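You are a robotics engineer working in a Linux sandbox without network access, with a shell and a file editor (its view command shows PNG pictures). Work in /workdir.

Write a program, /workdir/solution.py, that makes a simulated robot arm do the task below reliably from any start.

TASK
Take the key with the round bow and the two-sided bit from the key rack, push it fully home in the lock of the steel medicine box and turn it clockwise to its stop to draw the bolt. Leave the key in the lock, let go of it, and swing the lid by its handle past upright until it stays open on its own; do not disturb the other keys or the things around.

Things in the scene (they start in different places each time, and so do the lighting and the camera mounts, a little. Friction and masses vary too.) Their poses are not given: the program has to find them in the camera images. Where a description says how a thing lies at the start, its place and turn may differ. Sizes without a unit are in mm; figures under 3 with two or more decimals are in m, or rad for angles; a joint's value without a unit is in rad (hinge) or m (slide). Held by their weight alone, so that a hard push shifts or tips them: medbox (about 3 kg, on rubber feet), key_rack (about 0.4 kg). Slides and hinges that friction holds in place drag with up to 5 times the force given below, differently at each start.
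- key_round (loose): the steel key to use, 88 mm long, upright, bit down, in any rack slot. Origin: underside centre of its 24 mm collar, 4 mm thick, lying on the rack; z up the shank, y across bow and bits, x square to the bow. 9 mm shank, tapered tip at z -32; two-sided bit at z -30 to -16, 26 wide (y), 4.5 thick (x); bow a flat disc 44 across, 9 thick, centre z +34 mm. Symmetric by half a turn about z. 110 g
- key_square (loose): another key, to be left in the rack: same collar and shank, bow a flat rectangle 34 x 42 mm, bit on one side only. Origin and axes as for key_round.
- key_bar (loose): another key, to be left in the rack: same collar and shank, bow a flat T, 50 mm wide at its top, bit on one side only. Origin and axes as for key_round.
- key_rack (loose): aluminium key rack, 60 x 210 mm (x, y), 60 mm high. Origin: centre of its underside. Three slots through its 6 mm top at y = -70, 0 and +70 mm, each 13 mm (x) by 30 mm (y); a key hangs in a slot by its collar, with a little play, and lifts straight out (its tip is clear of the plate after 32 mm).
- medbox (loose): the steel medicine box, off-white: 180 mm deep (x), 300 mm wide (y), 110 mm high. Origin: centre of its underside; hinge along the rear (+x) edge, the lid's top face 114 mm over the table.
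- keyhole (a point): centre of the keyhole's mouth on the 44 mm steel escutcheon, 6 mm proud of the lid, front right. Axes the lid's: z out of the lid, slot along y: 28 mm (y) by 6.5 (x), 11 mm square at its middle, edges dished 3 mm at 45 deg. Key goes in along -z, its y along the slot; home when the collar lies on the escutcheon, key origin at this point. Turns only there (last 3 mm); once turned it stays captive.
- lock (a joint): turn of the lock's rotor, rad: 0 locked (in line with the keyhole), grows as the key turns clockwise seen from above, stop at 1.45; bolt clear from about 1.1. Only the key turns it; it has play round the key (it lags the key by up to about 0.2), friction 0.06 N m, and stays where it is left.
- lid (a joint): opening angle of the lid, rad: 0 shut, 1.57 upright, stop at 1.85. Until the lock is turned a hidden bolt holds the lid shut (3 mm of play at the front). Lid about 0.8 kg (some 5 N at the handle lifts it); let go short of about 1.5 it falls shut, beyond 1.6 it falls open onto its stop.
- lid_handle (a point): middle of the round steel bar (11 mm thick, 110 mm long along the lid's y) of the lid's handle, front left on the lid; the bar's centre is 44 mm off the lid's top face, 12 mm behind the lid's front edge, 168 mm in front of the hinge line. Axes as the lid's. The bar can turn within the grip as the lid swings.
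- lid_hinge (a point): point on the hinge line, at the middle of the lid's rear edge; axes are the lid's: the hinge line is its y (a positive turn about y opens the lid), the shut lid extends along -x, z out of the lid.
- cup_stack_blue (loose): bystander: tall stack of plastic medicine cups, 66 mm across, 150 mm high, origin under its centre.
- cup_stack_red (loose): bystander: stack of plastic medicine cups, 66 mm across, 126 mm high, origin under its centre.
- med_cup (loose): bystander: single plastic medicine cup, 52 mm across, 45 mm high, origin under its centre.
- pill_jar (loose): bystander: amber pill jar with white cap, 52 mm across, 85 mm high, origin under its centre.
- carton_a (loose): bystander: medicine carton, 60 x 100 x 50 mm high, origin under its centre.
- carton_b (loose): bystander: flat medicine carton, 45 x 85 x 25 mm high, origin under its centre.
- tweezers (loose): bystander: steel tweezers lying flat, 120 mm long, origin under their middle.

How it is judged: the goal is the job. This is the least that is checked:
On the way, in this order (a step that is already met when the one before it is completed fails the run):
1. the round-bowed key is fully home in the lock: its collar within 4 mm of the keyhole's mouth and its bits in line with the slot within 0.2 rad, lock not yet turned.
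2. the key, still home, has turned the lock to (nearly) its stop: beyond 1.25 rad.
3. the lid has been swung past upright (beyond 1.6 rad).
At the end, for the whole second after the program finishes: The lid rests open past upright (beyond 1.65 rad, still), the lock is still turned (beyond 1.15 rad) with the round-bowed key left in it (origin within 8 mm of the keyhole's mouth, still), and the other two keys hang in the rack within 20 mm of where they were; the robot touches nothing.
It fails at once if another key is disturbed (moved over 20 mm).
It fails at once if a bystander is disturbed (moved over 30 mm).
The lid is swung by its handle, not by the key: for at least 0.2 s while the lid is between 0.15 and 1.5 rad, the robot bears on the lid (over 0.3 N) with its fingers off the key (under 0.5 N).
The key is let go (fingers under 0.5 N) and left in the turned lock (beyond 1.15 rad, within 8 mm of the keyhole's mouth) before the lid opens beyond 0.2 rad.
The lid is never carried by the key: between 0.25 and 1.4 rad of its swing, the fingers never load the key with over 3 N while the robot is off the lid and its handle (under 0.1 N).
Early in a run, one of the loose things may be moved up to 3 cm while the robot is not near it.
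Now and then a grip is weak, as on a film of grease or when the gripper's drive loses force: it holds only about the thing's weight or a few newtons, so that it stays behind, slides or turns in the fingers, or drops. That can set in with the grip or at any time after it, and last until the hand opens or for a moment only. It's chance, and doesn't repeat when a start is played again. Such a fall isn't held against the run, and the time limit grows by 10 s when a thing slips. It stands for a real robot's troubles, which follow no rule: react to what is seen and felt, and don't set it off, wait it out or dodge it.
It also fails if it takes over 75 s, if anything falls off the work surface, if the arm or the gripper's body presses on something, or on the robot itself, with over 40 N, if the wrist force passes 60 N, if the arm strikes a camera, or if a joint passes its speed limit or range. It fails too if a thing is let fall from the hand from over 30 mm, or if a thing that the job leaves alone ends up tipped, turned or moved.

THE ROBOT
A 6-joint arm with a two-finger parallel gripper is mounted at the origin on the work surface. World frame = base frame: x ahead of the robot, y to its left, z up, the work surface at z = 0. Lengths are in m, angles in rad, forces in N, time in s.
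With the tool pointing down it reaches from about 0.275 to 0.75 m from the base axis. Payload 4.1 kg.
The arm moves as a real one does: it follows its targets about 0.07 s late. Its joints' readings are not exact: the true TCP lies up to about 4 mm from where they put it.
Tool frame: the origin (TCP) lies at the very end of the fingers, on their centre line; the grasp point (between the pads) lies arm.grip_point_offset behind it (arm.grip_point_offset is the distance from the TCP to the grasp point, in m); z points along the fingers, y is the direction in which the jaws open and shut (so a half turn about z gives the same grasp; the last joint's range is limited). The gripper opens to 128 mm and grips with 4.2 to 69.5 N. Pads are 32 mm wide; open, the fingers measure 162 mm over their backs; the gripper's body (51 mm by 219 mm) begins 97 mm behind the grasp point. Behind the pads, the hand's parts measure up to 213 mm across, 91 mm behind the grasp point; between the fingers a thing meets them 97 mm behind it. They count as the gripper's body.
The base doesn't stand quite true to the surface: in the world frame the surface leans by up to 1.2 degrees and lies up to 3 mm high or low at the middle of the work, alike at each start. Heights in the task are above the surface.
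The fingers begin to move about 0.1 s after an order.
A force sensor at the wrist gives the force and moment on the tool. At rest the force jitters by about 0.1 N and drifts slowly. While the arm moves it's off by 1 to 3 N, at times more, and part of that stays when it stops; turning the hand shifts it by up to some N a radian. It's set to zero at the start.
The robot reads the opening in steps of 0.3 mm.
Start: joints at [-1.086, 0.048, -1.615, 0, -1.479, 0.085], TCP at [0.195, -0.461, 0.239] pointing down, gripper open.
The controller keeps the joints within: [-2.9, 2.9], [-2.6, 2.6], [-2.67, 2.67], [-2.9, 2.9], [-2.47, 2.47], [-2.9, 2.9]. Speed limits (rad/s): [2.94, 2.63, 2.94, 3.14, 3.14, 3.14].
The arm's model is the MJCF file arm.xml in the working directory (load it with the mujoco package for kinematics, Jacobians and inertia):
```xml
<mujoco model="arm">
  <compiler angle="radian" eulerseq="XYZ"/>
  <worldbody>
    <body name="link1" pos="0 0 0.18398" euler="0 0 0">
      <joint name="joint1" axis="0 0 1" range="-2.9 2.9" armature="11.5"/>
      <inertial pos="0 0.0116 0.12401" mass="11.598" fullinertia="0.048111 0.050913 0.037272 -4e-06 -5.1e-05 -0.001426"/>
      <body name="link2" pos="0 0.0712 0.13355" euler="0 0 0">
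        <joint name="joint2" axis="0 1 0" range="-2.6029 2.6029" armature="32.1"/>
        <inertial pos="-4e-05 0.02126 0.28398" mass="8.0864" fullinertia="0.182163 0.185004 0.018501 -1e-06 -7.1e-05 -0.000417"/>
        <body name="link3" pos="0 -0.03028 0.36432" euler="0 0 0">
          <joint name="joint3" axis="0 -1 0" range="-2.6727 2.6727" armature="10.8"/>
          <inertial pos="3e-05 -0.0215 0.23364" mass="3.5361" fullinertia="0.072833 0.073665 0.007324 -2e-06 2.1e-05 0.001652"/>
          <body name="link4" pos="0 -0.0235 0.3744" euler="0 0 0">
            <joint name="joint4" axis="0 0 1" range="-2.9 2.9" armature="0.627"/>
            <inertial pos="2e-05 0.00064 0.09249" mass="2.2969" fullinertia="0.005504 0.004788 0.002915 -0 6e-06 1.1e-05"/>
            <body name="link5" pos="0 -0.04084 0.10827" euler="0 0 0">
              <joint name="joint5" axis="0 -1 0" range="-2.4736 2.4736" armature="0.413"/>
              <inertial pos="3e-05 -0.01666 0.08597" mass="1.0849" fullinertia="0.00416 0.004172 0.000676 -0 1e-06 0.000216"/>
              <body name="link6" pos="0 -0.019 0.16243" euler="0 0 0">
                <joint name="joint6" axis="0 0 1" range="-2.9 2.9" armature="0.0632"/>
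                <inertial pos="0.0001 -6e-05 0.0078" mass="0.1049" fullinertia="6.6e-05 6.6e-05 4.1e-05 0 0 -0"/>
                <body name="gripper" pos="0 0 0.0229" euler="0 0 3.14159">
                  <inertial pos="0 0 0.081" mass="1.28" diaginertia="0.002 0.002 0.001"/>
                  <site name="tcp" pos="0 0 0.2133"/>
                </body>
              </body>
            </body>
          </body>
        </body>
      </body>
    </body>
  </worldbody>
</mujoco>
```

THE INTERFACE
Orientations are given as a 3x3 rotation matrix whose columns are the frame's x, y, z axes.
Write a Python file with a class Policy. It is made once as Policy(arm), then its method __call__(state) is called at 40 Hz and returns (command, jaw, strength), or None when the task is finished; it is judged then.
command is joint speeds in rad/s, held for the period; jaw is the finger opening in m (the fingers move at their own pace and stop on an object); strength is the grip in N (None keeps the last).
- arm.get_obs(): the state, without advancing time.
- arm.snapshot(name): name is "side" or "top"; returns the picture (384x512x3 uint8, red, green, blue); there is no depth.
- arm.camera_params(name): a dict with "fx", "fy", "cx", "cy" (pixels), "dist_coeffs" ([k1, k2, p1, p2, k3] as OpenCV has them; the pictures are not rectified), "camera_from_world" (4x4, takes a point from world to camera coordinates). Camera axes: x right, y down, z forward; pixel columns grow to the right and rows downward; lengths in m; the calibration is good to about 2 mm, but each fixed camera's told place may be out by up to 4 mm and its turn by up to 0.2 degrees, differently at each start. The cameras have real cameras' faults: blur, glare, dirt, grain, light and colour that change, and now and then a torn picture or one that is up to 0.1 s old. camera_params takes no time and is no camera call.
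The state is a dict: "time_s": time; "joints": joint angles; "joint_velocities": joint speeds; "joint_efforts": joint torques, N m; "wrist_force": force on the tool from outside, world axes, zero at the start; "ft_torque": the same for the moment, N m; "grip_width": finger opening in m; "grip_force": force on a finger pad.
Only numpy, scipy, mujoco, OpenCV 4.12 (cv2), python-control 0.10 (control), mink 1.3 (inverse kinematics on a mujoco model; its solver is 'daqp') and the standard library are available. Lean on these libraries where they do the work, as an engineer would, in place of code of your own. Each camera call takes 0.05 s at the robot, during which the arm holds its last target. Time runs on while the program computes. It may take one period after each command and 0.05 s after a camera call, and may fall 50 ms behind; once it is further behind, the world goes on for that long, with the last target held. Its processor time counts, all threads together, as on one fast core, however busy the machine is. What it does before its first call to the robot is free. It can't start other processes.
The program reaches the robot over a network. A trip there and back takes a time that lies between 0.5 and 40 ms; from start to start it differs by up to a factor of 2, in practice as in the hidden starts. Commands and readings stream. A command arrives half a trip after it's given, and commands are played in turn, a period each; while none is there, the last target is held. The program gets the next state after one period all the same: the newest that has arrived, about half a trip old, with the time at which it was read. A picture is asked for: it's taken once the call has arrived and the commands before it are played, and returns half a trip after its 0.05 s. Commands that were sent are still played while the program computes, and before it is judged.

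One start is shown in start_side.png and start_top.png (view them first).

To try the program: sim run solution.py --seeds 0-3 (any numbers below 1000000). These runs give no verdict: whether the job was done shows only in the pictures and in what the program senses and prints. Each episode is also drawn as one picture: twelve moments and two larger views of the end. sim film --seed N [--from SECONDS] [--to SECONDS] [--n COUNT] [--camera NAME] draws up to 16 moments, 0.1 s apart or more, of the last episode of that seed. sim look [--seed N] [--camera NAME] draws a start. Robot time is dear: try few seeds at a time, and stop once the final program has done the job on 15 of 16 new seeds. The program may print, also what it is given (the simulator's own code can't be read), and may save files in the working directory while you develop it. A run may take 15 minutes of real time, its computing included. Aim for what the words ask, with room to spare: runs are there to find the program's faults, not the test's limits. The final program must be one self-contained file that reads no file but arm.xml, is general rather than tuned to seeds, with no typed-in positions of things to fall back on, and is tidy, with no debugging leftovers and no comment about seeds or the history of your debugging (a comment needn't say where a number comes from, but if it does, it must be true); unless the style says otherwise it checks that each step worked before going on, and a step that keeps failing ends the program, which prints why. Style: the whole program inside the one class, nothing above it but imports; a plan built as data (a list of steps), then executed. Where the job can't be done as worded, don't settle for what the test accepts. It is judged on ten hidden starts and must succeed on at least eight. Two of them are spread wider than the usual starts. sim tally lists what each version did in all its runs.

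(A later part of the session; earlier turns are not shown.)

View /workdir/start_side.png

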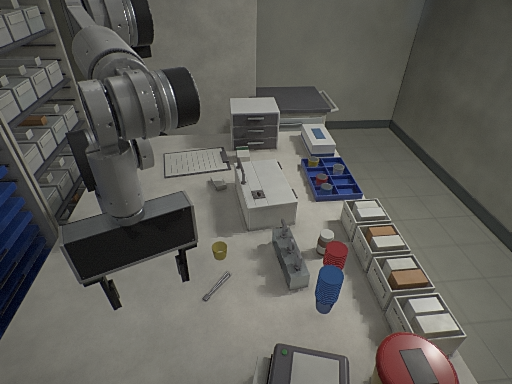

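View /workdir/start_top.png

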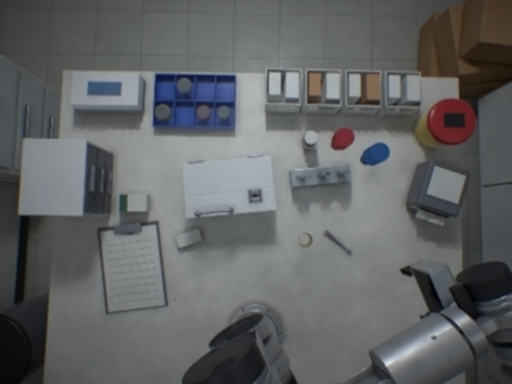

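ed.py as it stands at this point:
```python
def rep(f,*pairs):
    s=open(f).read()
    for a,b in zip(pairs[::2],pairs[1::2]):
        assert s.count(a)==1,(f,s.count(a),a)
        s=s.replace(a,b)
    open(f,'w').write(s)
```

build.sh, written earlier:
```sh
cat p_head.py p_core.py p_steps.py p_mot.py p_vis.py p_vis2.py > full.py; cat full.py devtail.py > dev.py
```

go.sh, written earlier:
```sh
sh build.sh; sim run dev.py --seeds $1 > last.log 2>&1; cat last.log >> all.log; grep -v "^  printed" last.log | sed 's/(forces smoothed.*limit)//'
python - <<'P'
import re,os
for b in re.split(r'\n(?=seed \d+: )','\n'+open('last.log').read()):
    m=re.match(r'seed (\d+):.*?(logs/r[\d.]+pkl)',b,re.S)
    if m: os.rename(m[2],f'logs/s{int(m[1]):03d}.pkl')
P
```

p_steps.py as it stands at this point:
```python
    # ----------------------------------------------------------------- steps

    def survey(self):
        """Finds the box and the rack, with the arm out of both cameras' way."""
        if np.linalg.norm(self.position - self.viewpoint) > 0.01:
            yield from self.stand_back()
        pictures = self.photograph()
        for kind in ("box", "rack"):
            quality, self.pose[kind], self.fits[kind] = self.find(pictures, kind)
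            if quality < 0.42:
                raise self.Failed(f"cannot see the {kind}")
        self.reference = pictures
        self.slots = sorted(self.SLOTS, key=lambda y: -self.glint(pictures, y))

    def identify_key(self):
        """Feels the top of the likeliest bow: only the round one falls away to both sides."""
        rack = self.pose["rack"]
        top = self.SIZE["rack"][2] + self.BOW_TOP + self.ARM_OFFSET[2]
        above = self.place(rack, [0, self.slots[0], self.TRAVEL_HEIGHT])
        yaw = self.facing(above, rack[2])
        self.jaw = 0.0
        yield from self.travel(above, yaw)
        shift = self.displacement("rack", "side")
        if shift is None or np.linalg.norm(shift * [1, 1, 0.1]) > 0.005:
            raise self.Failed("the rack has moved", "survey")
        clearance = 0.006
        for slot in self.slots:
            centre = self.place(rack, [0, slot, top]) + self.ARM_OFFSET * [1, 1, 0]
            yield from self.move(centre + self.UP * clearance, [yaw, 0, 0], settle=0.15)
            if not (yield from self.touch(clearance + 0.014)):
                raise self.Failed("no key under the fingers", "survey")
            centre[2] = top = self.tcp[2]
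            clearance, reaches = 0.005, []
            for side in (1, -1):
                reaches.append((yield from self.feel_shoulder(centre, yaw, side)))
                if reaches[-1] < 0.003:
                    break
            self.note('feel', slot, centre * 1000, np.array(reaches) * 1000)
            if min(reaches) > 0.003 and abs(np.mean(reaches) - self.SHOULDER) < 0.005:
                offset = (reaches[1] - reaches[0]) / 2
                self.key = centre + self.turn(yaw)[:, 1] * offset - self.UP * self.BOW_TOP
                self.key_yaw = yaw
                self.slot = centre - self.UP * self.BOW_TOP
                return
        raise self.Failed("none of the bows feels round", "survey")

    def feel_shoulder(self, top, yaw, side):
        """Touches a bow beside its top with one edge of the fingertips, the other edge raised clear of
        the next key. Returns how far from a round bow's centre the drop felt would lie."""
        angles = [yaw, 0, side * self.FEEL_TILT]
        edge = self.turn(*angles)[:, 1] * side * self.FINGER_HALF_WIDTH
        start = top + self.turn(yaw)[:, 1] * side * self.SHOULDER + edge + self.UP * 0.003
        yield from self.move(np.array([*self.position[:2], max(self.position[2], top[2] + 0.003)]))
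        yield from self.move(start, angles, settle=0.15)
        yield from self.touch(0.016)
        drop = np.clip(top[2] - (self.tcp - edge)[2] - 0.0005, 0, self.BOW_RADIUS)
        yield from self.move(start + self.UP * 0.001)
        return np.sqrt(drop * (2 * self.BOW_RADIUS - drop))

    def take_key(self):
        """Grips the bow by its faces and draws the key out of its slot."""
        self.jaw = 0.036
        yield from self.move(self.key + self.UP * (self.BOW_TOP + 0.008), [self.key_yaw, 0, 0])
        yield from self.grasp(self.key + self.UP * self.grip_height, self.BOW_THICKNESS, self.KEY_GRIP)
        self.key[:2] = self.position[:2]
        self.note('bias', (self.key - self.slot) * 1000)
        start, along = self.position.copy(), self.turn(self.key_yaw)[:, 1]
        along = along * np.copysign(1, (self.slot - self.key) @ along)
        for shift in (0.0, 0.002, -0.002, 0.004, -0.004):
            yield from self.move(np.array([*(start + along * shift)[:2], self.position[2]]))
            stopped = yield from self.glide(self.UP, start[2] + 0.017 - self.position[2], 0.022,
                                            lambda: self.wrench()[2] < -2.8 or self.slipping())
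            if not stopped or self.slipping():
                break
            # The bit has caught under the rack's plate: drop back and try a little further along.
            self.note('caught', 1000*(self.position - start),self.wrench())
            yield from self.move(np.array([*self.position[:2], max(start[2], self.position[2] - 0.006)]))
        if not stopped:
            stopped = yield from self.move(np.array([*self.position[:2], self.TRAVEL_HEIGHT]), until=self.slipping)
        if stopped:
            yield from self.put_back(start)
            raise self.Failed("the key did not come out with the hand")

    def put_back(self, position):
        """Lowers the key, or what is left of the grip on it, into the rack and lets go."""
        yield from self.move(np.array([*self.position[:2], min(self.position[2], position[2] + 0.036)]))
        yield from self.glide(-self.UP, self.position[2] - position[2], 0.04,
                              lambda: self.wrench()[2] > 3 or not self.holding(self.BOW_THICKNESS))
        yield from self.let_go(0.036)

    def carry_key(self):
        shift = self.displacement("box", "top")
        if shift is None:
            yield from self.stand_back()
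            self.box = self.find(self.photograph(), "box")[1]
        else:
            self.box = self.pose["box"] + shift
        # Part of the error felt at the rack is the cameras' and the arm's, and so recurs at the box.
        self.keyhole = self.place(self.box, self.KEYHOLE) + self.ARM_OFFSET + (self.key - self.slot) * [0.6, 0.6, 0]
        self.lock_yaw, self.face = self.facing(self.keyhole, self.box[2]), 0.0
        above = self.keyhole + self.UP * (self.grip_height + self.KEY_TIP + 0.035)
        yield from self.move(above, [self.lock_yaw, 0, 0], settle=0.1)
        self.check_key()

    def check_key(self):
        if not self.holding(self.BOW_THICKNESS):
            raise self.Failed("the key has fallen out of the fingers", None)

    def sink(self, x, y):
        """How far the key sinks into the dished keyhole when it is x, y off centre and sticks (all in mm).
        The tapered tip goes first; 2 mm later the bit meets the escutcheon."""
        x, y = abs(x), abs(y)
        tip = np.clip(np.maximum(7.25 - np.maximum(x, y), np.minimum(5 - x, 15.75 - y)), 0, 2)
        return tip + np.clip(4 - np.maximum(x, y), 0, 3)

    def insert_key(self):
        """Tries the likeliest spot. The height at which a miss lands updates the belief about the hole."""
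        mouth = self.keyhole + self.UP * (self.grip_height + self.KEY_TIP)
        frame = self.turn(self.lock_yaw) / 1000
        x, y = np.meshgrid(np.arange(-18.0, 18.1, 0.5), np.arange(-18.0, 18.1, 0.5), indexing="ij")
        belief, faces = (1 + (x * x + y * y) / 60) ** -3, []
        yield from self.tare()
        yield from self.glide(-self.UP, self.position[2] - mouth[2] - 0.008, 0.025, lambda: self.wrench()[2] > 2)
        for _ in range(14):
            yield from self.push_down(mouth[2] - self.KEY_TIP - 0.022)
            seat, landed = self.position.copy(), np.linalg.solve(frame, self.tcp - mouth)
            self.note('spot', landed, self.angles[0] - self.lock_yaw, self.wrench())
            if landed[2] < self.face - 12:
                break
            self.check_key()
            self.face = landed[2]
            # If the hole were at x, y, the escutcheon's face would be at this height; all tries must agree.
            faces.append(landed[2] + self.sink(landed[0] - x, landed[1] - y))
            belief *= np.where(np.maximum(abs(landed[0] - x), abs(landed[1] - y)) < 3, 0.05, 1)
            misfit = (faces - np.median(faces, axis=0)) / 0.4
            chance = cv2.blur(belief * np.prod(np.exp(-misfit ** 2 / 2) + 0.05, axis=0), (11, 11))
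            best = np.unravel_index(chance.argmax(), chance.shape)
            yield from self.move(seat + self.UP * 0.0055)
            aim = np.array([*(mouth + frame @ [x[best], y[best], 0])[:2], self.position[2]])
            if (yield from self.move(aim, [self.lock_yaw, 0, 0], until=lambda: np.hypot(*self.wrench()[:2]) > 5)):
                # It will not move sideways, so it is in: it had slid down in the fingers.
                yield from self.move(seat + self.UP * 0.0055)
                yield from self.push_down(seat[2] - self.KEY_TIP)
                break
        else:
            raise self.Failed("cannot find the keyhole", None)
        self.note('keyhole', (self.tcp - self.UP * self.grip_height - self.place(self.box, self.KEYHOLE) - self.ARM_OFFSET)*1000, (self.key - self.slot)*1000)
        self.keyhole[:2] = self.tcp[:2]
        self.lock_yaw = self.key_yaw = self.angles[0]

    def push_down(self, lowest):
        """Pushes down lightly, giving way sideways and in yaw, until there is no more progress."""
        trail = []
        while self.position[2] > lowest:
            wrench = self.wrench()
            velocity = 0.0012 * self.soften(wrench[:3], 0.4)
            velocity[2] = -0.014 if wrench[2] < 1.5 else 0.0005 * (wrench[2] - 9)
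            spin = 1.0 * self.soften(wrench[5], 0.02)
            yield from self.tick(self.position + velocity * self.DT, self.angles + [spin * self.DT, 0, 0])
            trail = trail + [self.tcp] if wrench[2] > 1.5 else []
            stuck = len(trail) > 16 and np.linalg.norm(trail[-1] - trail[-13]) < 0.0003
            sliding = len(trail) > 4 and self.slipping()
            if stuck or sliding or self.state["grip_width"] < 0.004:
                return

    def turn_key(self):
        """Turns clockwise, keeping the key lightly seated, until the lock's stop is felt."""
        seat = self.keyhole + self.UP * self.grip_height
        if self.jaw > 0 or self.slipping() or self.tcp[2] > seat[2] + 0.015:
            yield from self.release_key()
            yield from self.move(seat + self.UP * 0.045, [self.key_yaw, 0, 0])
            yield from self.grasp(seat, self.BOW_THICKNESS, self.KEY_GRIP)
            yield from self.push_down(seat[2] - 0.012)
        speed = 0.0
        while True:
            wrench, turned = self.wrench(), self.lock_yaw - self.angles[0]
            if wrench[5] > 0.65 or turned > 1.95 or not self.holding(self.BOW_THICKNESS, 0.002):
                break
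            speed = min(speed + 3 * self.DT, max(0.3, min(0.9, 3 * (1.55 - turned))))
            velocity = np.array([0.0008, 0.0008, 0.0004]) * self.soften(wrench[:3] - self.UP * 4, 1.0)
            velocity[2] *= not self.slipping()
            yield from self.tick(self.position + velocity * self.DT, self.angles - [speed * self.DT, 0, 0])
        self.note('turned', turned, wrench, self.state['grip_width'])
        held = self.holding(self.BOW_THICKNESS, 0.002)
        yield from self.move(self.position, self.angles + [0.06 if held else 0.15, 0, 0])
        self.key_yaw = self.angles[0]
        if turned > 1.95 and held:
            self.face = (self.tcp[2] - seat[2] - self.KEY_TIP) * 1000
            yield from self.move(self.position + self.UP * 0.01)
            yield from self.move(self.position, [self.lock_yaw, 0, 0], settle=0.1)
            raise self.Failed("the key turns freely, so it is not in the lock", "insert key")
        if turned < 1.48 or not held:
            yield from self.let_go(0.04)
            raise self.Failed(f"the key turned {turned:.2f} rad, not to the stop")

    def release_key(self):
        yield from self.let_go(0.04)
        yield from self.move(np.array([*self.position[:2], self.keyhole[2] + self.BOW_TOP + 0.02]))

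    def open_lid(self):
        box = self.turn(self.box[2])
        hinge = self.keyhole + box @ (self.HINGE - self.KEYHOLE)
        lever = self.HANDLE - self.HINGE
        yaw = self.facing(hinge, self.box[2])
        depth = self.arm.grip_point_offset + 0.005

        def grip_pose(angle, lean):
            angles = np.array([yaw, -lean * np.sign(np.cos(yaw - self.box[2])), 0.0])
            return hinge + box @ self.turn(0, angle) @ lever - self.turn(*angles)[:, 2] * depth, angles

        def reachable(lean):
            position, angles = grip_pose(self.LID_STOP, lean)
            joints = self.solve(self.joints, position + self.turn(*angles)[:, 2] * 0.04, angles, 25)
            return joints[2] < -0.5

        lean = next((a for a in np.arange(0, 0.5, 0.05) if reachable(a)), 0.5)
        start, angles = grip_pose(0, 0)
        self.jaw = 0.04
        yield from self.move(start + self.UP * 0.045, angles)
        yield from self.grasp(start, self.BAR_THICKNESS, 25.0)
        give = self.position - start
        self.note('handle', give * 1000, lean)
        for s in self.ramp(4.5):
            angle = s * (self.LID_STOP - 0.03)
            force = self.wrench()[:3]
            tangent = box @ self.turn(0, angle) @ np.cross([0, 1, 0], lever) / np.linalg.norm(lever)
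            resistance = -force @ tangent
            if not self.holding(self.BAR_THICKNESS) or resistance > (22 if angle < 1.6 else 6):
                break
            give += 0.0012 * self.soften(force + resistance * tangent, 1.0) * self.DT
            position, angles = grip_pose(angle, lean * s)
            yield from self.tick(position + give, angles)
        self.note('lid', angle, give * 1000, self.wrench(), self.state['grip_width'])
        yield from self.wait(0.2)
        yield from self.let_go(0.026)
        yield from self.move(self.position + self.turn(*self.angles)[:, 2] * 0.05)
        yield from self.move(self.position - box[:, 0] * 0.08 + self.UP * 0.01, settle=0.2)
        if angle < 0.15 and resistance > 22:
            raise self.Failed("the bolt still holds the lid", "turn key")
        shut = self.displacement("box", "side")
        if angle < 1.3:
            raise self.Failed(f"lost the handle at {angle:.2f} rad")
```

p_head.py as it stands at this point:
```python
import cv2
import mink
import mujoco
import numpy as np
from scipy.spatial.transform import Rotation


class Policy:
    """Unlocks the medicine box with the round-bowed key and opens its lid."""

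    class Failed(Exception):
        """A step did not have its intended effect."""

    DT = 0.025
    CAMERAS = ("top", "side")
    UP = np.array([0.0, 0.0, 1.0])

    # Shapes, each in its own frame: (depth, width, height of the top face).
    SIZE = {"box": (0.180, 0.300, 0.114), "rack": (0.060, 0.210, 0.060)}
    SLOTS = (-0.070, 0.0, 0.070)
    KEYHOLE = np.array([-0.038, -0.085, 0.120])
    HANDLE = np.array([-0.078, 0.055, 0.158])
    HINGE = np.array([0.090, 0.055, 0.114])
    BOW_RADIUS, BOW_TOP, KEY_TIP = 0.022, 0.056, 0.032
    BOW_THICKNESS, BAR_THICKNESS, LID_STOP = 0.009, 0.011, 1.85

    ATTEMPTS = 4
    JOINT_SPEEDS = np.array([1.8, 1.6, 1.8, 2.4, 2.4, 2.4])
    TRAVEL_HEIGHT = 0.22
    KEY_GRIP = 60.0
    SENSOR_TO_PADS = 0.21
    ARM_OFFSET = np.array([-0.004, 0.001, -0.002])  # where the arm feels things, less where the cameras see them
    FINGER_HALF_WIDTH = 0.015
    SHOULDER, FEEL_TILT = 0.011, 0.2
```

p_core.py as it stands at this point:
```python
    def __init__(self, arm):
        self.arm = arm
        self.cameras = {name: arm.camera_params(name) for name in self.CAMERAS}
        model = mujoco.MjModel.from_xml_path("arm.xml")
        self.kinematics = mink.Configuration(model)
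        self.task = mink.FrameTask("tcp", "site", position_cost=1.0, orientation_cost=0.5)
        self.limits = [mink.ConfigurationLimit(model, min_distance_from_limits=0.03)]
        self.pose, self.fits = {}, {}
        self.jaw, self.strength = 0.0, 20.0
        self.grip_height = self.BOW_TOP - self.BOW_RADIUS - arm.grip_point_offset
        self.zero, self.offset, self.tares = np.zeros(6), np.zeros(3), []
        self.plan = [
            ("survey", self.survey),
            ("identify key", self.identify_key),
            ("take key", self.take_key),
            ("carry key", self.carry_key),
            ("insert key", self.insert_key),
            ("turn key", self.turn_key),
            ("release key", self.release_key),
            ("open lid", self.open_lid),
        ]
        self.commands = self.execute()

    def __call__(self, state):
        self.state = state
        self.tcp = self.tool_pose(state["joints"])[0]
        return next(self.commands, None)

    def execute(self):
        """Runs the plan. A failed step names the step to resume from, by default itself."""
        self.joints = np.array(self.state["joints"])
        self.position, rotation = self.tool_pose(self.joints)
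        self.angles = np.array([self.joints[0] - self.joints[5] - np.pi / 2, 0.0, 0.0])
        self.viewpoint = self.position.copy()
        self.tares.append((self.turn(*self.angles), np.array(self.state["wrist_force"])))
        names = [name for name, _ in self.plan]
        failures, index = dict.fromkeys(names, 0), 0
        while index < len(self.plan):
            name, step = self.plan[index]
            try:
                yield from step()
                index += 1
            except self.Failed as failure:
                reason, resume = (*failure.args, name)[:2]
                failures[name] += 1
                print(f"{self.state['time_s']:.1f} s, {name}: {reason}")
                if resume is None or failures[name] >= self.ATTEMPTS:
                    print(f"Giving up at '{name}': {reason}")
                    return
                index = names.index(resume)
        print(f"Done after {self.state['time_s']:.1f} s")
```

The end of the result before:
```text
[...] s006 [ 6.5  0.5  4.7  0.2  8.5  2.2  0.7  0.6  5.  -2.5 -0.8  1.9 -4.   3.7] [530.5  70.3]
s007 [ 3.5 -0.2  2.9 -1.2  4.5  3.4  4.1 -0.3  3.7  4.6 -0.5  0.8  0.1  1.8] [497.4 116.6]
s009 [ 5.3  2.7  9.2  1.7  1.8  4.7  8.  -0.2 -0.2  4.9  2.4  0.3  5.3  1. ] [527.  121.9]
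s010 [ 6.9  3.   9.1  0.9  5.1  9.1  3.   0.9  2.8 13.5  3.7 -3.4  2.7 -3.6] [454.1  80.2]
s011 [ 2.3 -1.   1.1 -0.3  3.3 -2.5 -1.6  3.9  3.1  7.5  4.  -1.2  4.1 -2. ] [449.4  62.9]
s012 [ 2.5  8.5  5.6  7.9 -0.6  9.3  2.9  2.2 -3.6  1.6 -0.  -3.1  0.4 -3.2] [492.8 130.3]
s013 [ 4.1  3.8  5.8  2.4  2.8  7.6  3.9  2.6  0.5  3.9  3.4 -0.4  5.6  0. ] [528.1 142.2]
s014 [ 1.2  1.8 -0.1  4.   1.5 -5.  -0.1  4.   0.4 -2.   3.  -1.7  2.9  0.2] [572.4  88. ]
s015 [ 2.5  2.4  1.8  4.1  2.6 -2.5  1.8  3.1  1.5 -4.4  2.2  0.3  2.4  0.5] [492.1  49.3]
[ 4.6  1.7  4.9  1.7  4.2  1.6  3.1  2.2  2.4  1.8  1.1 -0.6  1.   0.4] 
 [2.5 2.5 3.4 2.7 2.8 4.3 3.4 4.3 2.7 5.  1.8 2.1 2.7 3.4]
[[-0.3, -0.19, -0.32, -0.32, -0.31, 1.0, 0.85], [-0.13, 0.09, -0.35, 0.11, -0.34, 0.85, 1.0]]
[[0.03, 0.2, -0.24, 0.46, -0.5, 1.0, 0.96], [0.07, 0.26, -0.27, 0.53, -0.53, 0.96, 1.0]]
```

```bash
cd /workdir; python - <<'E'
from ed import rep
s=open('p_steps.py').read()
a=s.index('    def open_lid')
s=s[:a]+'''    def open_lid(self):
        """Carries the handle round the hinge, giving way in every direction but along the arc."""
        box, lever = self.turn(self.box[2]), self.HANDLE - self.HINGE
        hinge = self.keyhole + box @ (self.HINGE - self.KEYHOLE)
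        yaw = self.facing(hinge, self.box[2])
        outwards = np.sign(np.cos(yaw - self.box[2]))

        def on_handle(angle, lean):
            angles = np.array([yaw, -outwards * lean, 0.0])
            bar = hinge + box @ self.turn(0, angle) @ lever
            return bar - self.turn(*angles)[:, 2] * (self.arm.grip_point_offset + 0.005), angles

        def stretch(lean):
            position, angles = on_handle(self.LID_OPEN, lean)
            wrist = position + self.turn(*angles)[:, 2] * (self.WRIST_TO_TCP + 0.05)
            return np.linalg.norm(wrist - self.UP * self.SHOULDER_HEIGHT)

        # The open lid's handle may be out of reach of an upright hand, which then leans as the lid rises.
        lean = next((a for a in np.arange(0, 0.5, 0.02) if stretch(a) < 0.82), 0.5)
        start, angles = on_handle(0, 0)
        self.jaw = 0.036
        yield from self.move(start + self.UP * 0.045, angles)
        yield from self.grasp(start, self.BAR_THICKNESS, 25.0)
        give = self.position - start
        self.note('handle', give * 1000, lean)
        for s in self.ramp(4.5):
            angle, force = s * self.LID_OPEN, self.wrench()[:3]
            tangent = box @ self.turn(0, angle) @ np.cross([0, 1, 0], lever) / np.linalg.norm(lever)
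            resistance = -force @ tangent
            blocked = resistance > (20 if angle < 1.68 else 8) or np.linalg.norm(force) > 30
            if blocked or not self.holding(self.BAR_THICKNESS):
                break
            give += 0.0015 * self.soften(force + resistance * tangent, 1.0) * self.DT
            position, angles = on_handle(angle, lean * s)
            yield from self.tick(position + give, angles)
        self.note('lid', angle, give * 1000, self.wrench(), self.state['grip_width'],self.joints)
        if blocked and angle < 0.15:
            yield from self.move(start + give)
        yield from self.let_go(0.026)
        yield from self.move(self.position + self.turn(*self.angles)[:, 2] * 0.045)
        yield from self.move(self.position - box[:, 0] * 0.06 * (angle > 1) + self.UP * 0.02, settle=0.1)
        if blocked and angle < 0.15:
            raise self.Failed("the bolt still holds the lid", "turn key")
        if angle < 1.3 or self.displacement("box", "side") is not None:
            raise self.Failed(f"the handle was let go at {angle:.2f} rad and the lid fell shut")

'''
open('p_steps.py','w').write(s)
rep('p_steps.py','[0.6, 0.6, 0]','[0.3, 0.3, 0]','''        along = along * np.copysign(1, (self.slot - self.key) @ along)
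        for shift in (0.0, 0.002, -0.002, 0.004, -0.004):
            yield from self.move(np.array([*(start + along * shift)[:2], self.position[2]]))
''','''        off_centre = (self.slot - self.key) @ along
        for shift in np.array([0.0, 0.002, -0.002, 0.004, -0.004]) * np.copysign(1, off_centre):
            aim = start + along * (shift + np.clip(0.3 * off_centre, -0.001, 0.001))
            yield from self.move(np.array([*aim[:2], self.position[2]]))
''')
rep('p_head.py','BAR_THICKNESS, LID_STOP = 0.009, 0.011, 1.85','BAR_THICKNESS, LID_OPEN = 0.009, 0.011, 1.81','[-0.004, 0.001, -0.002]','[-0.004, -0.001, -0.002]','    SENSOR_TO_PADS','    SHOULDER_HEIGHT, WRIST_TO_TCP = 0.3175, 0.3986\n    SENSOR_TO_PADS')
rep('p_core.py','        self.kinematics = mink','        model.joint("joint3").range[1] = -0.25  # the elbow must never straighten\n        self.kinematics = mink')
E
cat > inject.py <<'E'

_Dev=Policy
class Policy(_Dev):
    """Test rig: spoils commands to exercise the recovery paths."""
    def __init__(s,arm):
        super().__init__(arm); s.done=set(); s.step=''; s.until=0; s.weak=False
        def wrap(n,f):
            def g():
                s.step=n; s.t0=s.state['time_s']; yield from f()
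            return g
        s.plan=[(n,wrap(n,f)) for n,f in s.plan]
    def __call__(s,st):
        c=super().__call__(st)
        if c is None: return c
        v,j,k=c; t=st['time_s']
        def once(n,cond):
            if n in FAULTS and n not in s.done and cond: s.done.add(n); s.note('INJECT',n); return True
        if j>0: s.weak=False
        if once('turn',s.step=='turn key' and t-s.t0>.7): s.weak=True
        if once('lid',s.step=='open lid' and j==0 and s.tcp[2]>.17): s.until=t+.5
        if once('lid2',s.step=='open lid' and j==0 and s.tcp[2]>.268 and s.angles[1]==s.angles[1] and s.position[2]>.27): s.until=t+.5
        if once('lift',s.step=='take key' and j==0 and s.tcp[2]>.15): s.weak=True
        if once('high',s.step=='take key'): s.real=s.grip_height; s.grip_height+=.018
        if once('high2',s.step=='carry key'): s.grip_height=s.real
        if t<s.until: j=.06
        if s.weak: k=4.2
        return v,j,k
E
cat > goi.sh <<'E'
sh build.sh; (cat dev.py; echo "FAULTS='$2'.split(',')"; cat inject.py) > inj_$1.py; sim run inj_$1.py --seeds $1 > last_$1.log 2>&1; cat last_$1.log >> all.log; grep -v "^  printed" last_$1.log | sed 's/(forces smoothed.*limit)//'; mv $(grep -o 'logs/r[0-9.]*pkl' last_$1.log) logs/s$(printf %03d $1).pkl; rm inj_$1.py
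E
sh goi.sh 14 turn,lid; sh goi.sh 16 lift,lid2; sh goi.sh 17 high,high2
```

```text
seed 14: ran (52.25 s, 0.23 s of it while the program computed)
  peaks : {'wrist_N': 17.65, 'joint_speed': 0.58}
      3.1 track rack 0.99 [0. 0. 0.]
      10.7 feel 0.0 [ 509.99 -202.1   112.27] [ 9.28 13.66]
      14.5 bias [-0.08  2.27  0.  ]
      16.4 track box 0.91 [21.14 -5.47  0.  ]
      22.8 spot [  1.84  -1.53 -29.74] -0.0013168591141343548 [-0.22  0.15  9.17 -0.    0.15 -0.01]
      22.8 keyhole [ 1.85 -0.8   2.26] [-0.08  2.27  0.  ]
      23.6 INJECT turn
      23.6 WEAK 4.177759252488613
      25.4 turned 1.66641653216412 [ 0.67 -0.4   2.3  -0.04 -0.1   0.18] 0.011072
    26.2 s, turn key: the key turned 1.67 rad, not to the stop
      31.8 turned 1.632666532164121 [-0.46 -1.26  6.5  -0.31  0.19  0.7 ] 0.00865
      37.3 handle [1.82 0.56 0.4 ] 0.2
      38.5 INJECT lid
      38.6 WEAK 2.2486715018749237
      38.6 lid 0.30650624933660914 [ 3.78 -0.6   0.26] [-3.64  0.27 -5.54 -0.06  0.97 -0.02] 0.015224 [ 0.47  0.3  -1.44 -0.01 -1.37 -1.12]
    40.4 s, open lid: the handle was let go at 0.31 rad and the lid fell shut
      44.1 handle [1.96 0.46 0.39] 0.2
      48.6 lid 1.81 [3.33 0.62 5.56] [-1.12  0.21 -2.32  0.09  0.88 -0.09] 0.01038 [ 0.37  0.82 -0.6  -0.07 -1.54 -1.23]
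      50.6 track box 0.17 [   6.4    35.55 -120.  ]
    Done after 50.6 s
      50.6 track rack 0.75 [0. 0. 0.]
    logs/r1799216171.946340.pkl {'box': array([588.28, 181.2 ,  25.  ]), 'rack': array([ 513.99, -201.1 ,  155.  ])} [0.0, 0.07, -0.07]
seed 14 drawn, picture: /workdir/pics/film_48_14.png
1 run
seed 16: ran (65.2 s, 0.32 s of it while the program computed)
  peaks : {'wrist_N': 31.03, 'joint_speed': 0.58}
      3.0 track rack 0.73 [0. 0. 0.]
      7.8 feel -0.07 [ 508.44 -378.63  111.08] [0.]
      11.9 feel 0.0 [ 517.52 -309.22  111.92] [0.]
      19.2 feel 0.07 [ 526.59 -239.81  112.29] [ 6.01 16.81]
      23.0 bias [1.71 5.21 0.  ]
      24.6 INJECT lift
      24.6 WEAK 4.204044342041016
    26.7 s, take key: the key did not come out with the hand
      30.3 bias [1.71 5.21 0.  ]
      31.1 caught [-0.13 -0.99 11.82] [ 0.62 -0.26 -5.4  -0.02 -0.03  0.01]
      32.2 caught [-0.39 -2.97 12.7 ] [ 0.29 -0.71 -5.14 -0.05  0.01  0.  ]
      34.4 track box 0.9 [ -7.3  -17.51   0.  ]
      40.4 spot [  0.64  -0.83 -30.18] 0.0 [-0.41  0.25  9.11  0.01  0.08  0.01]
      40.4 keyhole [1.09 0.68 1.82] [1.71 5.21 0.  ]
      42.9 turned 1.62891653216412 [ 0.1  -1.26  1.8  -0.52 -0.07  0.68] 0.00865
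      48.3 handle [-0.63  0.35 -0.34] 0.16
      50.9 INJECT lid2
      51.1 WEAK 0.1929424423724413
      51.1 lid 1.308405655049894 [-0.56  1.27  2.47] [-0.9   1.56  0.83  0.27  0.45  0.09] 0.015224 [ 0.4   0.53 -0.97 -0.05 -1.54 -1.09]
      53.1 track box 0.79 [ -7.41 -19.01   0.  ]
    53.1 s, open lid: the handle was let go at 1.31 rad and the lid fell shut
      57.1 handle [-0.26 -0.63 -0.31] 0.16
      61.6 lid 1.81 [-0.32  3.62  4.5 ] [-0.97  0.25 -1.79  0.05  0.67  0.28] 0.01038 [ 0.36  0.76 -0.68 -0.07 -1.55 -1.14]
      63.6 track box 0.2 [-42.25 -22.48   0.  ]
    Done after 63.6 s
      63.6 track rack 0.79 [0. 0. 0.]
    logs/r1799216248.344372.pkl {'box': array([592.48, 187.55, -73.  ]), 'rack': array([ 521.52, -308.22, -130.  ])} [-0.07, 0.0, 0.07]
seed 16 drawn, picture: /workdir/pics/film_49_16.png
1 run
seed 17: ran (42.66 s, 0.42 s of it while the program computed)
  peaks : {'wrist_N': 16.52, 'joint_speed': 0.57}
      2.9 track rack 0.96 [0. 0. 0.]
      10.5 feel 0.07 [ 545.38 -187.75  112.54] [13.7   8.25]
      10.5 INJECT high
      14.2 bias [ 0.21 -2.91  0.  ]
      16.1 track box 0.94 [  1.05 -17.07   0.  ]
      16.1 INJECT high2
      21.7 spot [  0.98  -1.83 -12.46] 0.0 [-0.09  0.47  8.67  0.24  0.08 -0.01]
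      21.7 keyhole [ 0.65 -2.87 19.54] [ 0.21 -2.91  0.  ]
      29.1 turned 1.6064165321641195 [-0.3   0.7   4.41  0.05  0.13  0.66] 0.00865
      34.5 handle [-0.64  0.14 -0.23] 0.08
      39.1 lid 1.81 [0.47 3.57 4.31] [-1.03  0.6  -1.63  0.23  0.52  0.26] 0.01038 [ 0.26  0.76 -0.67 -0.04 -1.64 -1.11]
      41.0 track box 0.13 [ 39.97  -7.92 120.  ]
    Done after 41.0 s
      41.0 track rack 0.7 [-1.42  0.48  0.  ]
    logs/r1799216326.296669.pkl {'box': array([ 568. ,  136.6, -205. ]), 'rack': array([ 527.16, -253.13, -323.  ])} [0.07, -0.07, 0.0]
seed 17 drawn, picture: /workdir/pics/film_50_17.png
1 run
```

```bash
cd /workdir; python - <<'E'
from ed import rep
s=open('p_steps.py').read()
a=s.index('        clearance = 0.006'); b=s.index('    def feel_shoulder')
s=s[:a]+'''        along = self.turn(yaw)[:, 1]
        for slot in self.slots:
            centre = self.place(rack, [0, slot, 0]) + self.ARM_OFFSET
            centre[2] = top
            yield from self.move(centre + self.UP * 0.006, [yaw, 0, 0], settle=0.15)
            if not (yield from self.touch(0.018)):
                raise self.Failed("no key under the fingers", "survey")
            centre[2] = top = self.tcp[2]
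            aim = centre + along * 0.005 * (self.failures["identify key"] % 2)
            for _ in range(2):
                first = yield from self.feel_shoulder(aim, yaw, 1)
                if first < 0.003:
                    break
                second = yield from self.feel_shoulder(aim, yaw, -1)
                self.note('feel', slot, centre * 1000, first * 1000, second * 1000)
                aim = aim + along * np.clip((second - first) / 2, -0.007, 0.007)
                if min(first, second) > 0.004 and abs((first + second) / 2 - self.SHOULDER) < 0.004:
                    self.slot, self.key = centre - self.UP * self.BOW_TOP, aim - self.UP * self.BOW_TOP
                    self.key_yaw = yaw
                    return
        raise self.Failed("none of the bows feels round", "survey")

'''+s[b:]
open('p_steps.py','w').write(s)
rep('p_steps.py','''        yield from self.move(np.array([*self.position[:2], min(self.position[2], position[2] + 0.036)]))
        yield from self.glide(-self.UP, self.position[2] - position[2], 0.04,
''','''        low = np.array([*self.position[:2], min(self.position[2], position[2] + 0.036)])
        yield from self.move(low, until=lambda: not self.slipping())
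        yield from self.wait(0.2)
        yield from self.glide(-self.UP, self.position[2] - position[2], 0.022,
''','''        while self.position[2] > lowest:
            wrench''','''        for _ in range(round(7 / self.DT)):
            wrench''','if stuck or sliding or self.state','if stuck or sliding or self.position[2] < lowest or self.state',
'''[:, 2] * 0.045)
        yield from self.move(self.position - box[:, 0] * 0.06 * (angle > 1) + self.UP * 0.02, settle=0.1)
''','''[:, 2] * 0.065, settle=0.3)
''','start + self.UP * 0.001)','start + self.UP * 0.002)')
rep('p_core.py','failures, index = dict','self.failures, index = dict','                failures[name] += 1','                self.failures[name] += 1','or failures[name]','or self.failures[name]')
E
sh go.sh 100-111
```

```text
seed 100: ran (39.04 s, 0.49 s of it while the program computed)
  peaks : {'wrist_N': 17.0, 'joint_speed': 0.58}
      3.4 track rack 0.88 [0. 0. 0.]
      10.9 feel 0.07 [ 508.91 -194.01  112.78] 5.592478932178795 15.15115827085446
      14.9 bias [0.82 4.82 0.  ]
      16.9 track box 0.92 [10.76 17.91  0.  ]
      23.4 spot [  0.24   3.5  -30.64] -2.7755575615628914e-17 [ 0.13 -0.4   8.88 -0.23  0.01  0.  ]
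      23.4 keyhole [1.09 4.85 1.36] [0.82 4.82 0.  ]
      25.9 turned 1.6439165321641198 [-0.24  1.53  3.83  0.32  0.15  0.71] 0.00865
      31.4 handle [ 2.28 -0.16  0.49] 0.12
      36.0 lid 1.81 [ 2.78 -2.16  5.37] [-0.85 -0.44 -1.2  -0.06  0.6  -0.27] 0.01038 [ 0.24  0.76 -0.68 -0.05 -1.59 -1.16]
      37.4 track box 0.2 [ 10.48  28.47 -30.  ]
    Done after 37.4 s
      37.4 track rack 0.61 [0. 0. 0.]
    logs/r1799216429.539889.pkl {'box': array([ 572.81,   78.67, -174.  ]), 'rack': array([ 523.44, -262.22,  151.  ])} [0.07, -0.07, 0.0]
seed 101: ran (37.78 s, 0.32 s of it while the program computed)
  peaks : {'wrist_N': 19.47, 'joint_speed': 0.55}
      3.2 track rack 0.92 [0. 0. 0.]
      10.7 feel 0.07 [ 513.92 -168.04  112.06] 10.347705014433865 11.505246059386803
      14.4 bias [0.02 0.58 0.  ]
      16.3 track box 0.79 [-23.2    2.01   0.  ]
      22.4 spot [  0.47  -1.23 -31.85] 4.1148718813804885e-05 [ 0.31  0.84  8.46  0.23 -0.11  0.  ]
      22.4 keyhole [ 0.69 -0.96  0.15] [0.02 0.58 0.  ]
      24.8 turned 1.6139165321641198 [ 0.3  -0.26  2.56 -0.11 -0.23  0.66] 0.00865
      30.2 handle [-0.38 -0.81 -0.31] 0.0
      34.7 lid 1.81 [-1.08  4.21  5.14] [-1.11  0.46 -1.16  0.25  0.5   0.32] 0.01038 [ 0.37  0.55 -0.97 -0.   -1.62 -1.38]
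      36.2 track box 0.17 [-32.91 -10.45  90.  ]
    Done after 36.2 s
      36.2 track rack 0.83 [0. 0. 0.]
    logs/r1799216429.549461.pkl {'box': array([510.42, 114.03, 174.  ]), 'rack': array([ 524.77, -236.71,   98.  ])} [0.07, 0.0, -0.07]
seed 102: ran (44.03 s, 0.33 s of it while the program computed)
  peaks : {'wrist_N': 17.7, 'joint_speed': 0.56}
      2.9 track rack 0.75 [0. 0. 0.]
      15.0 feel 0.07 [ 509.62 -167.46  112.12] 9.312529531485955 13.000173332010409
      18.7 bias [-0.36  1.96  0.  ]
      20.7 track box 0.87 [-22.8   -2.62   0.  ]
      24.6 spot [ 0.04  0.04 -1.48] -1.3877787807814457e-17 [-0.88 -0.47  8.95 -0.    0.18 -0.01]
      28.5 spot [ -1.54  -5.49 -31.16] 0.0 [-0.25 -0.17  8.91 -0.01  0.01 -0.  ]
      28.5 keyhole [-2.1  -4.76  0.84] [-0.36  1.96  0.  ]
      31.0 turned 1.6289165321641197 [ 0.35  1.22  2.53  0.4  -0.06  0.68] 0.00865
      36.4 handle [ 0.01  0.22 -0.18] 0.02
      40.9 lid 1.81 [1.67 0.8  5.44] [-1.55  0.54 -1.15  0.19  0.56 -0.01] 0.01038 [ 0.34  0.73 -0.7  -0.01 -1.68 -1.15]
      42.4 track box 0.23 [ 28.22   6.54 -60.  ]
    Done after 42.4 s
      42.4 track rack 0.83 [0. 0. 0.]
    logs/r1799216429.608581.pkl {'box': array([553.28, 168.04, -83.  ]), 'rack': array([ 497.79, -234.65, -228.  ])} [-0.07, 0.07, 0.0]
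seed 103: ran (45.78 s, 0.53 s of it while the program computed)
  peaks : {'wrist_N': 18.73, 'joint_speed': 0.59}
      3.2 track rack 0.71 [0. 0. 0.]
      10.9 feel -0.07 [ 444.12 -380.5   110.25] 12.75616706773451 8.553609109601373
      14.8 bias [ 1.23 -2.37  0.  ]
      16.7 track box 0.79 [-13.64 -10.95   0.  ]
      21.0 spot [ 0.84  0.04 -1.42] 0.002649498110976478 [-0.96 -0.56 10.49 -0.11  0.32  0.01]
      22.7 spot [-4.41  0.19  0.59] 0.0 [-0.33 -0.39  8.74 -0.18  0.07  0.01]
      24.6 spot [ 4.78 -2.52 -1.73] 0.0 [-1.76 -0.34  8.75 -0.08  0.49  0.01]
      26.4 spot [ 4.73  3.71 -1.15] 0.0 [-0.13  0.94  7.66  0.2   0.08  0.  ]
      30.3 spot [  3.7   -8.22 -31.06] 0.0 [ 0.3  -0.47  8.79 -0.19 -0.07  0.01]
      30.3 keyhole [ 5.15 -8.36  0.94] [ 1.23 -2.37  0.  ]
      32.8 turned 1.63641653216412 [ 1.27 -0.19  2.24 -0.06 -0.36  0.72] 0.00865
      38.2 handle [-0.25  0.06 -0.24] 0.0
      42.7 lid 1.81 [-0.16  1.52  5.07] [-0.95  0.71 -0.08  0.16  0.49  0.07] 0.01038 [ 0.42  0.66 -0.81 -0.   -1.67 -1.29]
      44.2 track box 0.14 [ -28.06  -27.45 -120.  ]
    Done after 44.2 s
      44.2 track rack 0.62 [-1.48  0.27  0.  ]
    logs/r1799216429.690816.pkl {'box': array([508.75, 189.9 , 136.  ]), 'rack': array([ 460.52, -310.61, -178.  ])} [-0.07, 0.07, 0.0]
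seed 104: ran (38.6 s, 0.24 s of it while the program computed)
  peaks : {'wrist_N': 17.63, 'joint_speed': 0.59}
      2.8 track rack 0.61 [0. 0. 0.]
      10.8 feel -0.07 [ 522.81 -444.07  111.  ] 5.760491868903217 17.11925823554967
      14.9 bias [5.99 4.11 0.  ]
      16.9 track box 0.86 [-21.43 -13.82   0.  ]
      23.2 spot [  1.41  -1.12 -31.57] 0.00038229048943433375 [ 0.26  0.09  8.47 -0.01 -0.06  0.  ]
      23.2 keyhole [3.3  0.24 0.43] [5.99 4.11 0.  ]
      25.6 turned 1.6214165321641199 [-0.11 -0.73  3.81 -0.16 -0.03  0.67] 0.00865
      31.0 handle [ 0.27  0.28 -0.19] 0.0
      35.5 lid 1.81 [0.72 2.35 5.57] [-1.2   0.25 -0.87  0.1   0.52  0.16] 0.01038 [ 0.24  0.62 -0.87 -0.   -1.65 -1.42]
      37.0 track box 0.16 [10.34 20.43  0.  ]
    Done after 37.0 s
      37.0 track rack 0.78 [0. 0. 0.]
    logs/r1799216480.510293.pkl {'box': array([536.91,  65.33,  83.  ]), 'rack': array([ 547.1 , -376.07, -294.  ])} [-0.07, 0.0, 0.07]
seed 105: ran (38.73 s, 0.4 s of it while the program computed)
  peaks : {'wrist_N': 17.42, 'joint_speed': 0.59}
      3.2 track rack 0.89 [0. 0. 0.]
      10.9 feel -0.07 [ 450.03 -332.03  110.22] 12.375253482108745 9.51539052874976
      14.6 bias [ 0.01 -1.43  0.  ]
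      16.6 track box 0.84 [10.5 22.5  0. ]
      23.2 spot [ -1.01  -1.33 -30.38] 3.7749082947275033e-06 [-0.47  0.97  8.84  0.22  0.07  0.02]
      23.2 keyhole [-1.01 -1.75  1.62] [ 0.01 -1.43  0.  ]
      25.7 turned 1.6364165321641198 [ 0.53 -0.96  3.32 -0.38 -0.08  0.68] 0.00865
      31.1 handle [ 0.23  0.22 -0.32] 0.22
      35.6 lid 1.81 [1.33 1.05 4.74] [-0.52 -0.6  -1.58 -0.12  0.74  0.05] 0.01038 [ 0.46  0.8  -0.64 -0.1  -1.51 -1.11]
      37.1 track box 0.21 [ -1.89 -20.92 -90.  ]
    Done after 37.1 s
      37.1 track rack 0.85 [0. 0. 0.]
    logs/r1799216482.920975.pkl {'box': array([583.47, 216.63,  -0.  ]), 'rack': array([ 453.61, -261.03,    6.  ])} [-0.07, 0.07, 0.0]
seed 106: ran (41.22 s, 0.38 s of it while the program computed)
  peaks : {'wrist_N': 17.81, 'joint_speed': 0.58}
      3.1 track rack 0.99 [0. 0. 0.]
      10.8 feel 0.0 [ 436.1  -255.4   110.97] 7.754461292359957 14.232326475208028
      14.6 bias [0.03 3.24 0.  ]
      15.4 caught [-0.01 -0.97 11.82] [ 0.47 -0.58 -6.34 -0.03 -0.09 -0.01]
      16.5 caught [-0.02 -2.97 12.7 ] [-0.17  0.09 -7.54  0.14 -0.05 -0.  ]
      18.7 track box 0.88 [25.39 -9.31  0.  ]
      25.7 spot [  0.32   3.45 -31.27] 0.0 [-0.26  0.09  9.59  0.    0.09  0.  ]
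      25.7 keyhole [0.37 4.42 0.73] [0.03 3.24 0.  ]
      28.1 turned 1.62891653216412 [-0.59  1.65  1.99  0.44  0.23  0.71] 0.00865
      33.5 handle [ 0.36  0.37 -0.3 ] 0.16
      38.1 lid 1.81 [ 1.46 -0.52  5.11] [-0.73  1.02 -0.9   0.25  0.68 -0.11] 0.01038 [ 0.28  0.77 -0.66 -0.05 -1.56 -1.29]
      39.5 track box 0.18 [42.16 13.    0.  ]
    Done after 39.5 s
      39.5 track rack 0.86 [0. 0. 0.]
    logs/r1799216488.815019.pkl {'box': array([580.59, 111.45, -12.  ]), 'rack': array([ 440.1, -254.4,   -6. ])} [0.0, 0.07, -0.07]
seed 107: ran (45.14 s, 0.33 s of it while the program computed)
  peaks : {'wrist_N': 17.29, 'joint_speed': 0.6}
      3.1 track rack 0.8 [0. 0. 0.]
      11.4 feel -0.07 [ 494.51 -403.32  110.72] 3.7391294994875546 19.283958530309338
      16.8 feel -0.07 [ 494.51 -403.32  110.72] 9.200655481512094 14.456849541774773
      20.5 bias [0.47 9.66 0.  ]
      22.5 track box 0.63 [-11.73 -23.47   0.  ]
      29.6 spot [  2.53   3.21 -31.88] 0.0016910109265954737 [-0.22 -0.11  8.65 -0.02 -0.03 -0.01]
      29.6 keyhole [2.42 6.29 0.12] [0.47 9.66 0.  ]
      32.1 turned 1.62891653216412 [ 0.57  1.08  0.67  0.31 -0.01  0.68] 0.00865
      37.5 handle [-0.55  0.   -0.32] 0.0
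      42.1 lid 1.81 [-0.44  3.54  5.24] [-0.7   0.59 -1.28  0.27  0.44  0.3 ] 0.01038 [ 0.14  0.64 -0.84 -0.   -1.66 -1.51]
      43.5 track box 0.16 [ -8.   -29.87  60.  ]
    Done after 43.5 s
      43.5 track rack 0.75 [0. 0. 0.]
    logs/r1799216490.915626.pkl {'box': array([544.54,  -0.3 ,  77.  ]), 'rack': array([ 497.67, -332.32,   12.  ])} [-0.07, 0.07, 0.0]
seed 108: ran (38.75 s, 0.63 s of it while the program computed)
  peaks : {'wrist_N': 18.95, 'joint_speed': 0.58}
      3.3 track rack 0.93 [0. 0. 0.]
      11.1 feel 0.0 [ 364.5  -273.18  110.24] 10.773255932068233 10.638238287985358
      14.8 bias [-0.16 -0.06  0.  ]
      16.7 track box 0.88 [-20.72 -11.55   0.  ]
      23.3 spot [  0.43  -1.82 -31.12] 0.0 [-0.07  1.08  8.89  0.24  0.01  0.02]
      23.3 keyhole [ 0.2  -1.87  0.88] [-0.16 -0.06  0.  ]
      25.8 turned 1.6214165321641199 [ 0.15 -0.27  3.04 -0.01 -0.01  0.74] 0.00865
      31.1 handle [-0.56 -0.05 -0.29] 0.0
      35.7 lid 1.81 [-0.18  3.47  4.72] [-1.23  0.66 -0.91  0.22  0.49  0.21] 0.01038 [ 0.41  0.72 -0.72 -0.   -1.7  -1.06]
      37.1 track box 0.15 [ 31.06  -5.48 -30.  ]
    Done after 37.1 s
      37.1 track rack 0.8 [0. 0. 0.]
    logs/r1799216529.594245.pkl {'box': array([524.87, 220.43, -97.  ]), 'rack': array([ 368.5 , -272.18,  -31.  ])} [0.0, 0.07, -0.07]
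seed 109: ran (44.63 s, 0.6 s of it while the program computed)
  peaks : {'wrist_N': 18.3, 'joint_speed': 0.57}
      3.4 track rack 0.95 [0. 0. 0.]
      11.5 feel 0.07 [ 568.49 -332.28  111.96] 15.213982644635054 13.69370881979982
      15.6 bias [ 2.81 -0.4   0.  ]
      17.5 track box 0.82 [-14.05  -6.41   0.  ]
      21.4 spot [ 0.52  0.08 -1.27] -0.0005853938108237727 [-0.43 -0.23  8.88 -0.2   0.04 -0.  ]
      23.2 spot [-2.73  0.35 -1.2 ] 0.0 [ 0.83 -0.39  8.8  -0.2  -0.31 -0.02]
      24.9 spot [ 0.2  -4.97 -1.23] 0.0 [-0.28  0.43  9.81  0.1   0.07 -0.  ]
      29.1 spot [  0.33   7.62 -30.96] 0.0 [-0.33 -0.52  8.75 -0.14  0.02  0.01]
      29.1 keyhole [1.77 7.45 1.04] [ 2.81 -0.4   0.  ]
      31.6 turned 1.6214165321641196 [ 2.51 -1.12  3.7  -0.27 -0.64  0.66] 0.00865
      36.9 handle [-0.41  0.12 -0.26] 0.1
      41.5 lid 1.81 [0.22 2.9  5.01] [-0.84  0.73 -1.17  0.21  0.6   0.21] 0.01038 [ 0.23  0.74 -0.7  -0.03 -1.6  -1.27]
      42.9 track box 0.18 [-21.26 -40.45   0.  ]
    Done after 42.9 s
      42.9 track rack 0.78 [0. 0. 0.]
    logs/r1799216536.433585.pkl {'box': array([592.41,  75.46, -79.  ]), 'rack': array([ 581.7 , -400.67,  132.  ])} [0.07, -0.07, 0.0]
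seed 110: ran (37.87 s, 0.51 s of it while the program computed)
  peaks : {'wrist_N': 17.43, 'joint_speed': 0.57}
      3.2 track rack 0.98 [0. 0. 0.]
      10.7 feel 0.07 [ 462.01 -143.95  112.53] 5.0890621341619875 14.93862155363036
      14.4 bias [0.9  4.85 0.  ]
      16.4 track box 0.58 [ 14.76 -19.68   0.  ]
      22.4 spot [  2.15  -0.86 -30.82] 0.00011641407616368345 [ 0.16  0.04  8.47  0.01 -0.01  0.01]
      22.4 keyhole [2.41 0.57 1.18] [0.9  4.85 0.  ]
      24.9 turned 1.6289165321641197 [-0.15  0.44  2.58  0.27  0.32  0.69] 0.00865
      30.3 handle [ 0.13 -0.12 -0.07] 0.06
      34.8 lid 1.81 [1.28 3.31 5.56] [-1.27  0.31 -0.63  0.13  0.6   0.21] 0.01038 [ 0.28  0.74 -0.69 -0.02 -1.65 -1.28]
      36.3 track box 0.16 [13.99 40.34  0.  ]
    Done after 36.3 s
      36.3 track rack 0.81 [0. 0. 0.]
    logs/r1799216544.018012.pkl {'box': array([542.56, 126.18, -12.  ]), 'rack': array([ 456.79, -212.34, -132.  ])} [0.07, 0.0, -0.07]
seed 111: ran (47.96 s, 0.34 s of it while the program computed)
  peaks : {'wrist_N': 17.46, 'joint_speed': 0.57}
      3.2 track rack 0.85 [0. 0. 0.]
      11.2 feel 0.07 [ 425.18 -180.7   112.01] 4.4325006115438566 17.915229206115303
      14.9 bias [-0.54  6.72  0.  ]
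    15.8 s, take key: the key did not come out with the hand
      19.4 bias [-0.54  6.72  0.  ]
      21.4 track box 0.76 [-27.71  11.97   0.  ]
      25.2 spot [ 0.57  0.09 -1.27] -6.938893903907228e-18 [-0.83 -0.19  9.1  -0.17  0.19 -0.  ]
      26.8 spot [-3.68  0.11 -1.28] -0.0019432448458494012 [-0.04 -0.33 10.7  -0.12 -0.06 -0.02]
      28.6 spot [-0.61 -5.7  -1.14] -3.599937068957115e-05 [-0.18  0.34  8.6   0.05 -0.02 -0.  ]
      32.5 spot [ -0.37   5.92 -30.84] 0.0 [-0.39  1.1   9.27  0.26  0.06  0.  ]
      32.5 keyhole [-0.86  7.91  1.16] [-0.54  6.72  0.  ]
      35.0 turned 1.63641653216412 [ 0.61 -1.37  2.03 -0.34 -0.08  0.73] 0.00865
      40.4 handle [ 0.23  0.62 -0.19] 0.1
      44.9 lid 1.81 [ 2.17 -0.62  5.6 ] [-0.89  1.   -1.27  0.21  0.68 -0.08] 0.01038 [ 0.31  0.75 -0.68 -0.02 -1.61 -1.32]
      46.4 track box 0.21 [-42.16 -38.83 -60.  ]
    Done after 46.4 s
      46.4 track rack 0.84 [0. 0. 0.]
    logs/r1799216547.579169.pkl {'box': array([604.97,  98.36,  56.  ]), 'rack': array([ 437.49, -249.2 ,  119.  ])} [0.07, 0.0, -0.07]
seed 100 drawn, picture: /workdir/pics/film_62_100.png
seed 101 drawn, picture: /workdir/pics/film_62_101.png
seed 102 drawn, picture: /workdir/pics/film_62_102.png
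seed 103 drawn, picture: /workdir/pics/film_62_103.png
seed 104 drawn, picture: /workdir/pics/film_62_104.png
seed 105 drawn, picture: /workdir/pics/film_62_105.png
seed 106 drawn, picture: /workdir/pics/film_62_106.png
seed 107 drawn, picture: /workdir/pics/film_62_107.png
seed 108 drawn, picture: /workdir/pics/film_62_108.png
seed 109 drawn, picture: /workdir/pics/film_62_109.png
seed 110 drawn, picture: /workdir/pics/film_62_110.png
seed 111 drawn, picture: /workdir/pics/film_62_111.png
12 run
```

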